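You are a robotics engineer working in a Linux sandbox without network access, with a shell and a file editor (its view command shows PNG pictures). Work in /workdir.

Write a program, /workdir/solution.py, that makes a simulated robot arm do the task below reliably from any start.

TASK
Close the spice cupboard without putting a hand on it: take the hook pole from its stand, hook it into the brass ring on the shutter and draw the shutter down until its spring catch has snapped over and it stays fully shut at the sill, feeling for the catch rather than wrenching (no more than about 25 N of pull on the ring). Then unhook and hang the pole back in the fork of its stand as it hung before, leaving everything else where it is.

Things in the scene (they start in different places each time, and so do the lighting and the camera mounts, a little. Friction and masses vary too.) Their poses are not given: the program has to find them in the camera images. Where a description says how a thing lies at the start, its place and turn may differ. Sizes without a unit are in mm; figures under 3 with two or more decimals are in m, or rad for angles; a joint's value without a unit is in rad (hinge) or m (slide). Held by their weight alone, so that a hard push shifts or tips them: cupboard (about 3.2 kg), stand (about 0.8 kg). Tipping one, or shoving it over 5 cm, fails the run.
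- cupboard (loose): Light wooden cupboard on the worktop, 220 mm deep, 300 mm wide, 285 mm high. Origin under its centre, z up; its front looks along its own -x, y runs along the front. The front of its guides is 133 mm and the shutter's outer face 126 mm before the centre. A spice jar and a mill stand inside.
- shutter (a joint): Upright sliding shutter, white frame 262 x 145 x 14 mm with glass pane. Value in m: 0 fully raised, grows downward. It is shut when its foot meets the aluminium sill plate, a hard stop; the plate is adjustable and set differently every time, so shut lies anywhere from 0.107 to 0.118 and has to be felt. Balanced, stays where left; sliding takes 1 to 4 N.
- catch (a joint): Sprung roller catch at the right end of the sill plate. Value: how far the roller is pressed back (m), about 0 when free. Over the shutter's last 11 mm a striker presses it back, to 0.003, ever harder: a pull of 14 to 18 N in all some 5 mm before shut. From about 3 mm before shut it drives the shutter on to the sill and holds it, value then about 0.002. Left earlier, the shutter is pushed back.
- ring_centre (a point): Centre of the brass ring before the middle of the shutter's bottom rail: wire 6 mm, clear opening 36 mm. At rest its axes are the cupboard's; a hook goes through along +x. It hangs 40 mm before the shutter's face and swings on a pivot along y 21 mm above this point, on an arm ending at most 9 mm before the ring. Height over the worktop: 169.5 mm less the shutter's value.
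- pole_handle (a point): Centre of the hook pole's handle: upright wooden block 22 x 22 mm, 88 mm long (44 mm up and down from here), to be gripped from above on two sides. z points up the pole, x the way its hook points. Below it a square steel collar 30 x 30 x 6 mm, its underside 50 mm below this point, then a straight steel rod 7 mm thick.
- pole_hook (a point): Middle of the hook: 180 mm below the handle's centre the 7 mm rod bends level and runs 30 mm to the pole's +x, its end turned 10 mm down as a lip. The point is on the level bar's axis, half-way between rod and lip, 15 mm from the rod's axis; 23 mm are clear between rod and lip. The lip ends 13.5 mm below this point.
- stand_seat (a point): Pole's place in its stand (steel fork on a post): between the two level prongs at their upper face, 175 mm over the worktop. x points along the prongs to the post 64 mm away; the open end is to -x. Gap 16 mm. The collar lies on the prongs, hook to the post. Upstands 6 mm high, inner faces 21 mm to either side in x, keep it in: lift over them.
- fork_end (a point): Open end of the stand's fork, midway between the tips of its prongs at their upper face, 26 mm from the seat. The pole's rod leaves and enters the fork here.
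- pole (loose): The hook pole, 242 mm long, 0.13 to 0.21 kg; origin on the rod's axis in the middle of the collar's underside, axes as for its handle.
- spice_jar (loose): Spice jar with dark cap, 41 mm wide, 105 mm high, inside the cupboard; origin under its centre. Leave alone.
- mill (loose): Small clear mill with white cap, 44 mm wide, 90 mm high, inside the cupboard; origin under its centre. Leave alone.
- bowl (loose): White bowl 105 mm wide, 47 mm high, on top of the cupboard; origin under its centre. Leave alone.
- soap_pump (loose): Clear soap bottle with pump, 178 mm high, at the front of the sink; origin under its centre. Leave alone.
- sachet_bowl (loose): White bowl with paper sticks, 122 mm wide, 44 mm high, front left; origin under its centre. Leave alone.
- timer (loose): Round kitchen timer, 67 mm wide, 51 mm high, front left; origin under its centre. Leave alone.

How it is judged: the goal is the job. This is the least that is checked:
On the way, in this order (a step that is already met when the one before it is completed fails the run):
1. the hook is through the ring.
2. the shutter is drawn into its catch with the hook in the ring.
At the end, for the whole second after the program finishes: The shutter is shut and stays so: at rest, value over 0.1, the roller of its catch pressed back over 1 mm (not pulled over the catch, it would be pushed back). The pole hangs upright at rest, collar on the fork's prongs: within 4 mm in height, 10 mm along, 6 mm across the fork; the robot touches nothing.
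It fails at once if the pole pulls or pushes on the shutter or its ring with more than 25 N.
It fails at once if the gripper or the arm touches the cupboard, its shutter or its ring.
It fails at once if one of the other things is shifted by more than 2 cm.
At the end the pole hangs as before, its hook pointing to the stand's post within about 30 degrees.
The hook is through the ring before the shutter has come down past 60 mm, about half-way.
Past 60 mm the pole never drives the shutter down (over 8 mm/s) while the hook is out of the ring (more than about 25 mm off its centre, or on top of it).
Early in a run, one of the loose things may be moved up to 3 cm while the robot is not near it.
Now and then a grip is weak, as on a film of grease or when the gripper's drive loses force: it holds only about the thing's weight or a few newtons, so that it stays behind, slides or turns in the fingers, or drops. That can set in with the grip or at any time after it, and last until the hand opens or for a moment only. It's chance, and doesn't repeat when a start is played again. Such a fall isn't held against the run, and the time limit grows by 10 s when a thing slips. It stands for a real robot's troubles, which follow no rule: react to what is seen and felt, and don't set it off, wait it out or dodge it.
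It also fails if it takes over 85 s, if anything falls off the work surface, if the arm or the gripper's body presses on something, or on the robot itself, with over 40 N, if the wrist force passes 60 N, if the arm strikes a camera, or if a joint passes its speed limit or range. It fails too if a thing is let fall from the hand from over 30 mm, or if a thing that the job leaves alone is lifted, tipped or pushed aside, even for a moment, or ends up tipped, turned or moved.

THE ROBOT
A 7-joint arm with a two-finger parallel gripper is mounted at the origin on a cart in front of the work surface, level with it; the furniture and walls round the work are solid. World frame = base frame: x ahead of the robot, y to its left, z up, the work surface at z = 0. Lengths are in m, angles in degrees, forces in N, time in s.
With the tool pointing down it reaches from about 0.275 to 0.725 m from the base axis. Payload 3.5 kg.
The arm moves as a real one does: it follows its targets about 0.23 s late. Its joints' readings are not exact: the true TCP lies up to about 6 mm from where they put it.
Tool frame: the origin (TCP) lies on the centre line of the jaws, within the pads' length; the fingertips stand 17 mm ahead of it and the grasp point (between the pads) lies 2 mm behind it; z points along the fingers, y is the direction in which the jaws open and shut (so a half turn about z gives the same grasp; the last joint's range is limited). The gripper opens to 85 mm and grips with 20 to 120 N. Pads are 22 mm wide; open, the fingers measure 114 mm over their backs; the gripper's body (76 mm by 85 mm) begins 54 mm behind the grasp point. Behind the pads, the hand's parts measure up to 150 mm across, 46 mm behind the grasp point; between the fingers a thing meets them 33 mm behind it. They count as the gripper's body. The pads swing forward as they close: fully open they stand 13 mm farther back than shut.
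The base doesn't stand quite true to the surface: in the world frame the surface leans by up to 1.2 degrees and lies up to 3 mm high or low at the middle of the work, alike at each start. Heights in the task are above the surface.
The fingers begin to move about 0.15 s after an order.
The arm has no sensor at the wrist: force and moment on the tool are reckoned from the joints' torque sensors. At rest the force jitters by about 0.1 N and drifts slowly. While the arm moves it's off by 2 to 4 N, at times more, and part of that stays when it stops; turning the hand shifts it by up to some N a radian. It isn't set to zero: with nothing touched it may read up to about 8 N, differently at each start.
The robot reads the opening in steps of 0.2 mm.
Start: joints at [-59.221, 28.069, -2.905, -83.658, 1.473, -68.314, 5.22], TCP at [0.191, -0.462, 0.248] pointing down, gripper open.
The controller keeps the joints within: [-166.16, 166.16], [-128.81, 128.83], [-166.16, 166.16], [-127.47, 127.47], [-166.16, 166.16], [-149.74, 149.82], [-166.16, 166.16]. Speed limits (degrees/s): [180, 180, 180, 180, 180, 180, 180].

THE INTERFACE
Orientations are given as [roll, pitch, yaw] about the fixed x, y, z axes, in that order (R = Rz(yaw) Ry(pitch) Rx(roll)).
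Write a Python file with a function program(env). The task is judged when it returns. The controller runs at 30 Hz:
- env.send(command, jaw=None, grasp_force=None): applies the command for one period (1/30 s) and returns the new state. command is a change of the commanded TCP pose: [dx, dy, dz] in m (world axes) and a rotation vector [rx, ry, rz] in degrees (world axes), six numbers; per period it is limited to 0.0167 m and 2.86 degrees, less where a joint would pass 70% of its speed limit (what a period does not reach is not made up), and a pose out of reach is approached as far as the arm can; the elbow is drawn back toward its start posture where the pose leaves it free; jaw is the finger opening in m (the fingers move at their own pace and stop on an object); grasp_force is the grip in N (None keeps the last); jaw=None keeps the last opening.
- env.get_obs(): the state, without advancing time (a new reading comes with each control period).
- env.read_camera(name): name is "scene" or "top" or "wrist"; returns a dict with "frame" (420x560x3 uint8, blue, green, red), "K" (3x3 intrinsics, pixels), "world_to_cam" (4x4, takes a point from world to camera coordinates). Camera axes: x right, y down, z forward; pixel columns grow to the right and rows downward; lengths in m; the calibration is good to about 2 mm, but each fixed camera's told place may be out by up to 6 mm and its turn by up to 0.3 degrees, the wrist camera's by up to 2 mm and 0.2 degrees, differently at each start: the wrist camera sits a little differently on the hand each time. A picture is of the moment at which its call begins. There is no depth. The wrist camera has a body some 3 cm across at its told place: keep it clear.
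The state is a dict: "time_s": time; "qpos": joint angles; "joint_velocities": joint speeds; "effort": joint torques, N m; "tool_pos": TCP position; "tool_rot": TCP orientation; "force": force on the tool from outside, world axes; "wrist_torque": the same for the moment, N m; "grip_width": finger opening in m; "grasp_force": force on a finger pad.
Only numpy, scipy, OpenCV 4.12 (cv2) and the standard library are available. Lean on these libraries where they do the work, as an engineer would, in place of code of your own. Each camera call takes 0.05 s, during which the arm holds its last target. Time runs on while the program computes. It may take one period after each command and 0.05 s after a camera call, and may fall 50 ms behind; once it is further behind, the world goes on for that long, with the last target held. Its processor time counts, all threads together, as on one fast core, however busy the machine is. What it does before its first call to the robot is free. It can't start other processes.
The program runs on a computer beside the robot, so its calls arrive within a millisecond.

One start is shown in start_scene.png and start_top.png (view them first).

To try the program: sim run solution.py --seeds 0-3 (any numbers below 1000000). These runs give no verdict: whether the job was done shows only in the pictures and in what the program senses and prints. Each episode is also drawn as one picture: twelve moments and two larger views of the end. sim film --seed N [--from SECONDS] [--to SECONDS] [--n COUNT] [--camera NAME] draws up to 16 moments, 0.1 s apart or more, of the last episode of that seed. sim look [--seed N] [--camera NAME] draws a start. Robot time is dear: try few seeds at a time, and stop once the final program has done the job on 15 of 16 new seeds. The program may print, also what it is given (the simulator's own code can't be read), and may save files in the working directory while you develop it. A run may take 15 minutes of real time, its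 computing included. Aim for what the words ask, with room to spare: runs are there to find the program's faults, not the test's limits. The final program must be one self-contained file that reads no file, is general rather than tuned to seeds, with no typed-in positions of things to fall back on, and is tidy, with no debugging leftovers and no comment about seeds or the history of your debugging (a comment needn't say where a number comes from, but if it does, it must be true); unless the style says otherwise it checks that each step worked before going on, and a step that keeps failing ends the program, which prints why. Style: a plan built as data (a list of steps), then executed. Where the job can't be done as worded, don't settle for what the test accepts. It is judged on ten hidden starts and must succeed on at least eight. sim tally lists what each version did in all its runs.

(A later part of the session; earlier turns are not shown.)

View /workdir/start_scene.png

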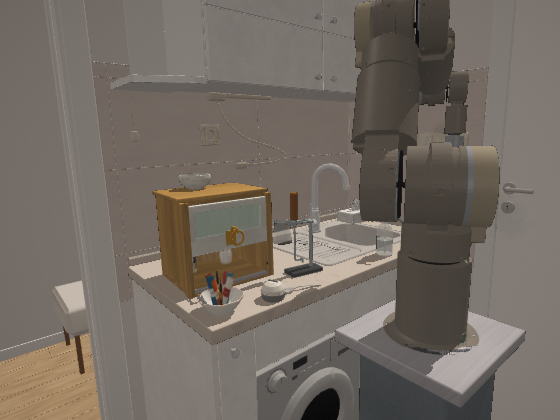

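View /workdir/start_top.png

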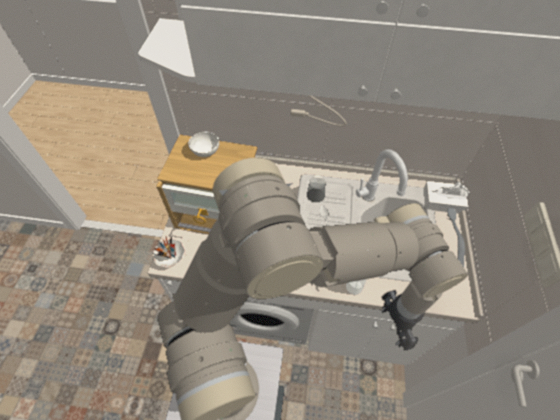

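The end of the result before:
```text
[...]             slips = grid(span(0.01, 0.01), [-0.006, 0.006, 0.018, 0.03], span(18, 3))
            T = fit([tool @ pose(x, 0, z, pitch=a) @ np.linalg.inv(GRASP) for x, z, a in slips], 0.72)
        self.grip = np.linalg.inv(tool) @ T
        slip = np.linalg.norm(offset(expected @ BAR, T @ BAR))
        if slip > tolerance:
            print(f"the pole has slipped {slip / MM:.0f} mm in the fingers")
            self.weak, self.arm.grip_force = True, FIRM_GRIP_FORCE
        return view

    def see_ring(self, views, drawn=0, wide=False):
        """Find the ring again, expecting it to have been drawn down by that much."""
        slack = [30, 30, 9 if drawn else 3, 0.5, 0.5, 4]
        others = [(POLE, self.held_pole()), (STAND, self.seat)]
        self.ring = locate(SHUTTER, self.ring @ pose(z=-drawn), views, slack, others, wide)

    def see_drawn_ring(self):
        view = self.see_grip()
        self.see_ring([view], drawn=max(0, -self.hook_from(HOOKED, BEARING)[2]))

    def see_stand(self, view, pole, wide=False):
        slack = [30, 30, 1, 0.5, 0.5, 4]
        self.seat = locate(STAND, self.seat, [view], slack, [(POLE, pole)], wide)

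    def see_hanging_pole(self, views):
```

```bash
cd /workdir && sim film --seed 600 --from 9 --to 24 --n 16 --camera wrist; sim film --seed 610 --from 26 --to 42 --n 12 --camera wrist; sim tally | head -5; python3 - <<'E'
import cv2,glob,numpy as np
fs=sorted(glob.glob('/workdir/pics/film_46_60?.png')+glob.glob('/workdir/pics/film_54_6??.png'),key=lambda f:f[-7:])
print(len(fs))
t=[];w=[]
for f in fs:
    im=cv2.imread(f)
    c=cv2.resize(im[450:675,900:1200][70:190,80:210],None,fx=2.6,fy=2.6,interpolation=cv2.INTER_CUBIC)
    cv2.putText(c,f[-7:-4],(4,18),0,0.6,(0,255,255),2); t.append(c)
    d=cv2.resize(im[675:,:600][60:400,130:470],(338,312)); cv2.putText(d,f[-7:-4],(4,18),0,0.6,(0,255,255),2); w.append(d)
cv2.imwrite('/tmp/ends.png',np.vstack([np.hstack(t[i:i+4]) for i in range(0,16,4)]))
cv2.imwrite('/tmp/ends_w.png',np.vstack([np.hstack(w[i:i+4]) for i in range(0,16,4)]))
E
```

```text
picture: /workdir/pics/part_3_600.png
picture: /workdir/pics/part_4_610.png
versions 1-4: 8 runs
version 5, dev.py: 3 runs, on seeds 2,6,12; peak wrist force 12 N, highest fall 0 mm, largest shift of a thing to be left alone 0 mm
version 6, dev.py: 8 runs, on seeds 20-27; peak wrist force 21 N, highest fall 0 mm, largest shift of a thing to be left alone 0 mm
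version 7, dev.py: 4 runs, on seeds 26,116,121,149; peak wrist force 12 N, highest fall 0 mm, largest shift of a thing to be left alone 0 mm
version 8, dev_a.py: 1 runs, on seeds 30; peak wrist force 11 N, highest fall 77 mm, largest shift of a thing to be left alone 0 mm
16
```

View /workdir/pics/part_3_600.png

View /workdir/pics/part_4_610.png

View /tmp/ends.png

View /tmp/ends_w.png

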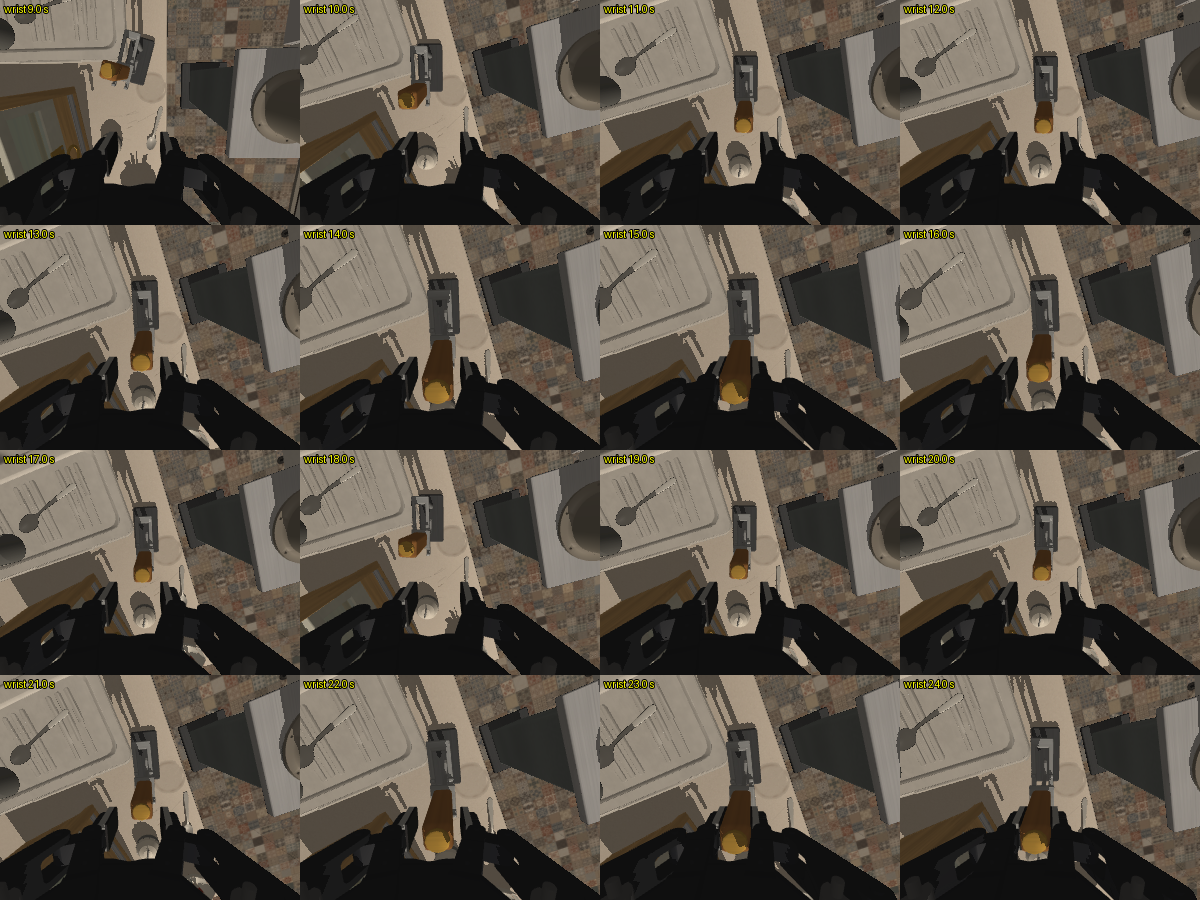

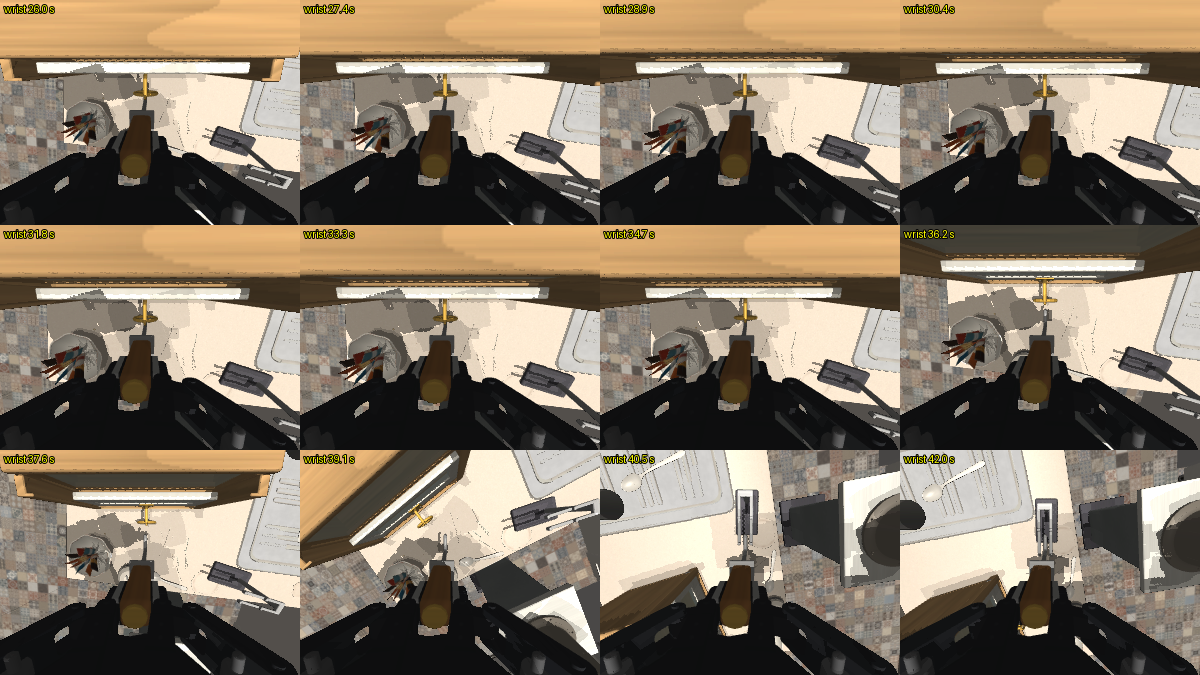

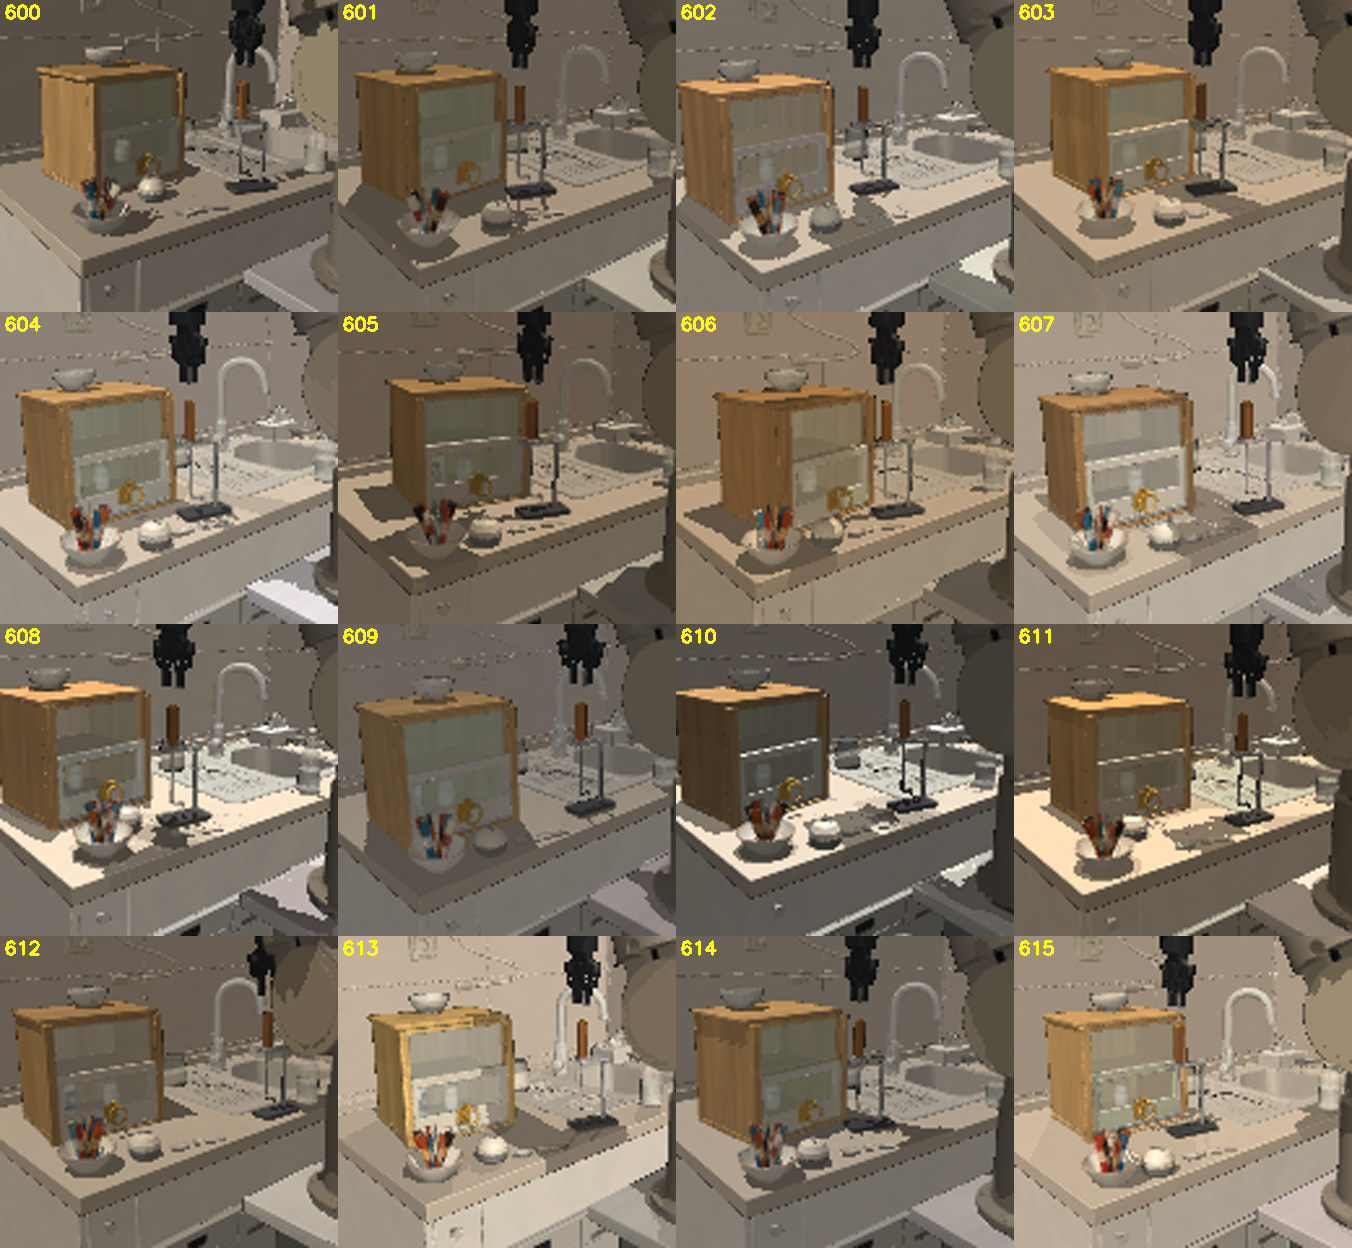

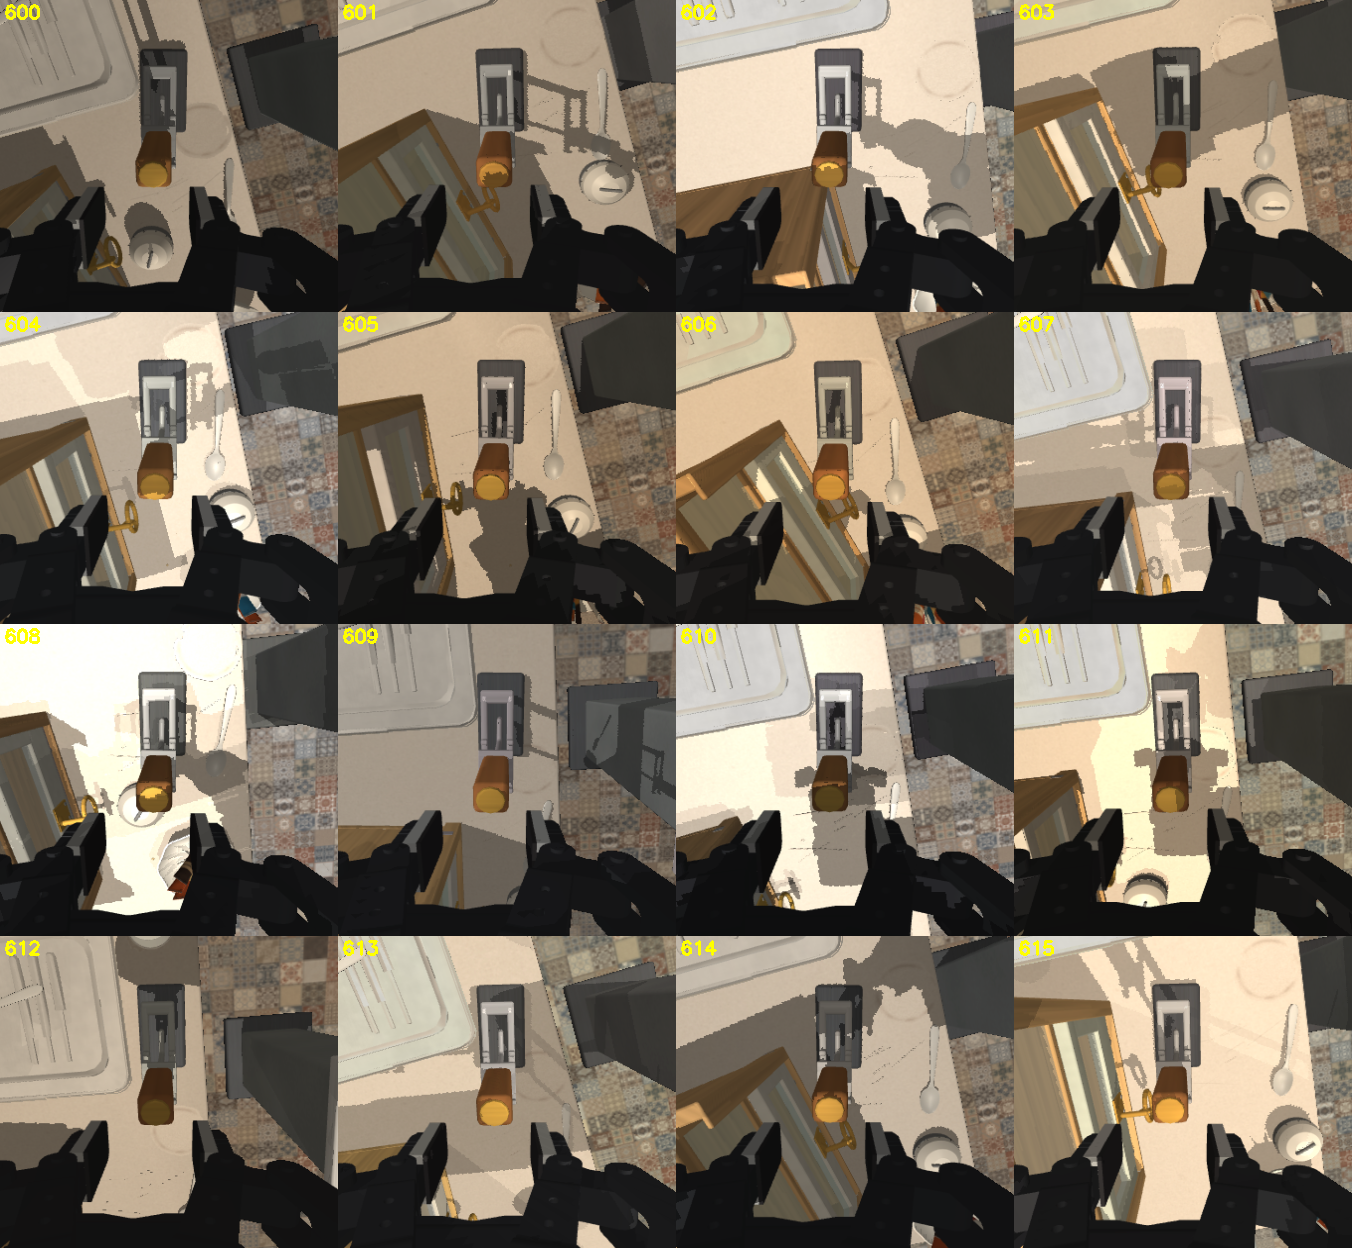

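```bash
cd /workdir && mkdir -p scratch && mv an.py dev*.py inj_*.py kin.py part?.py plot.py probe?.py scan.py summ.py t.py t?.py viz.py data scratch/ && ls && sim tally | tail -1 && grep -nE "open\(|imwrite|np\.save|seed|TODO" solution.py
```

```text
looks
pics
scratch
solution.py
start_scene.png
start_top.png
version 16, solution.py as it stands: 16 runs, on seeds 600-615; peak wrist force 13 N, highest fall 0 mm, largest shift of a thing to be left alone 0 mm
```

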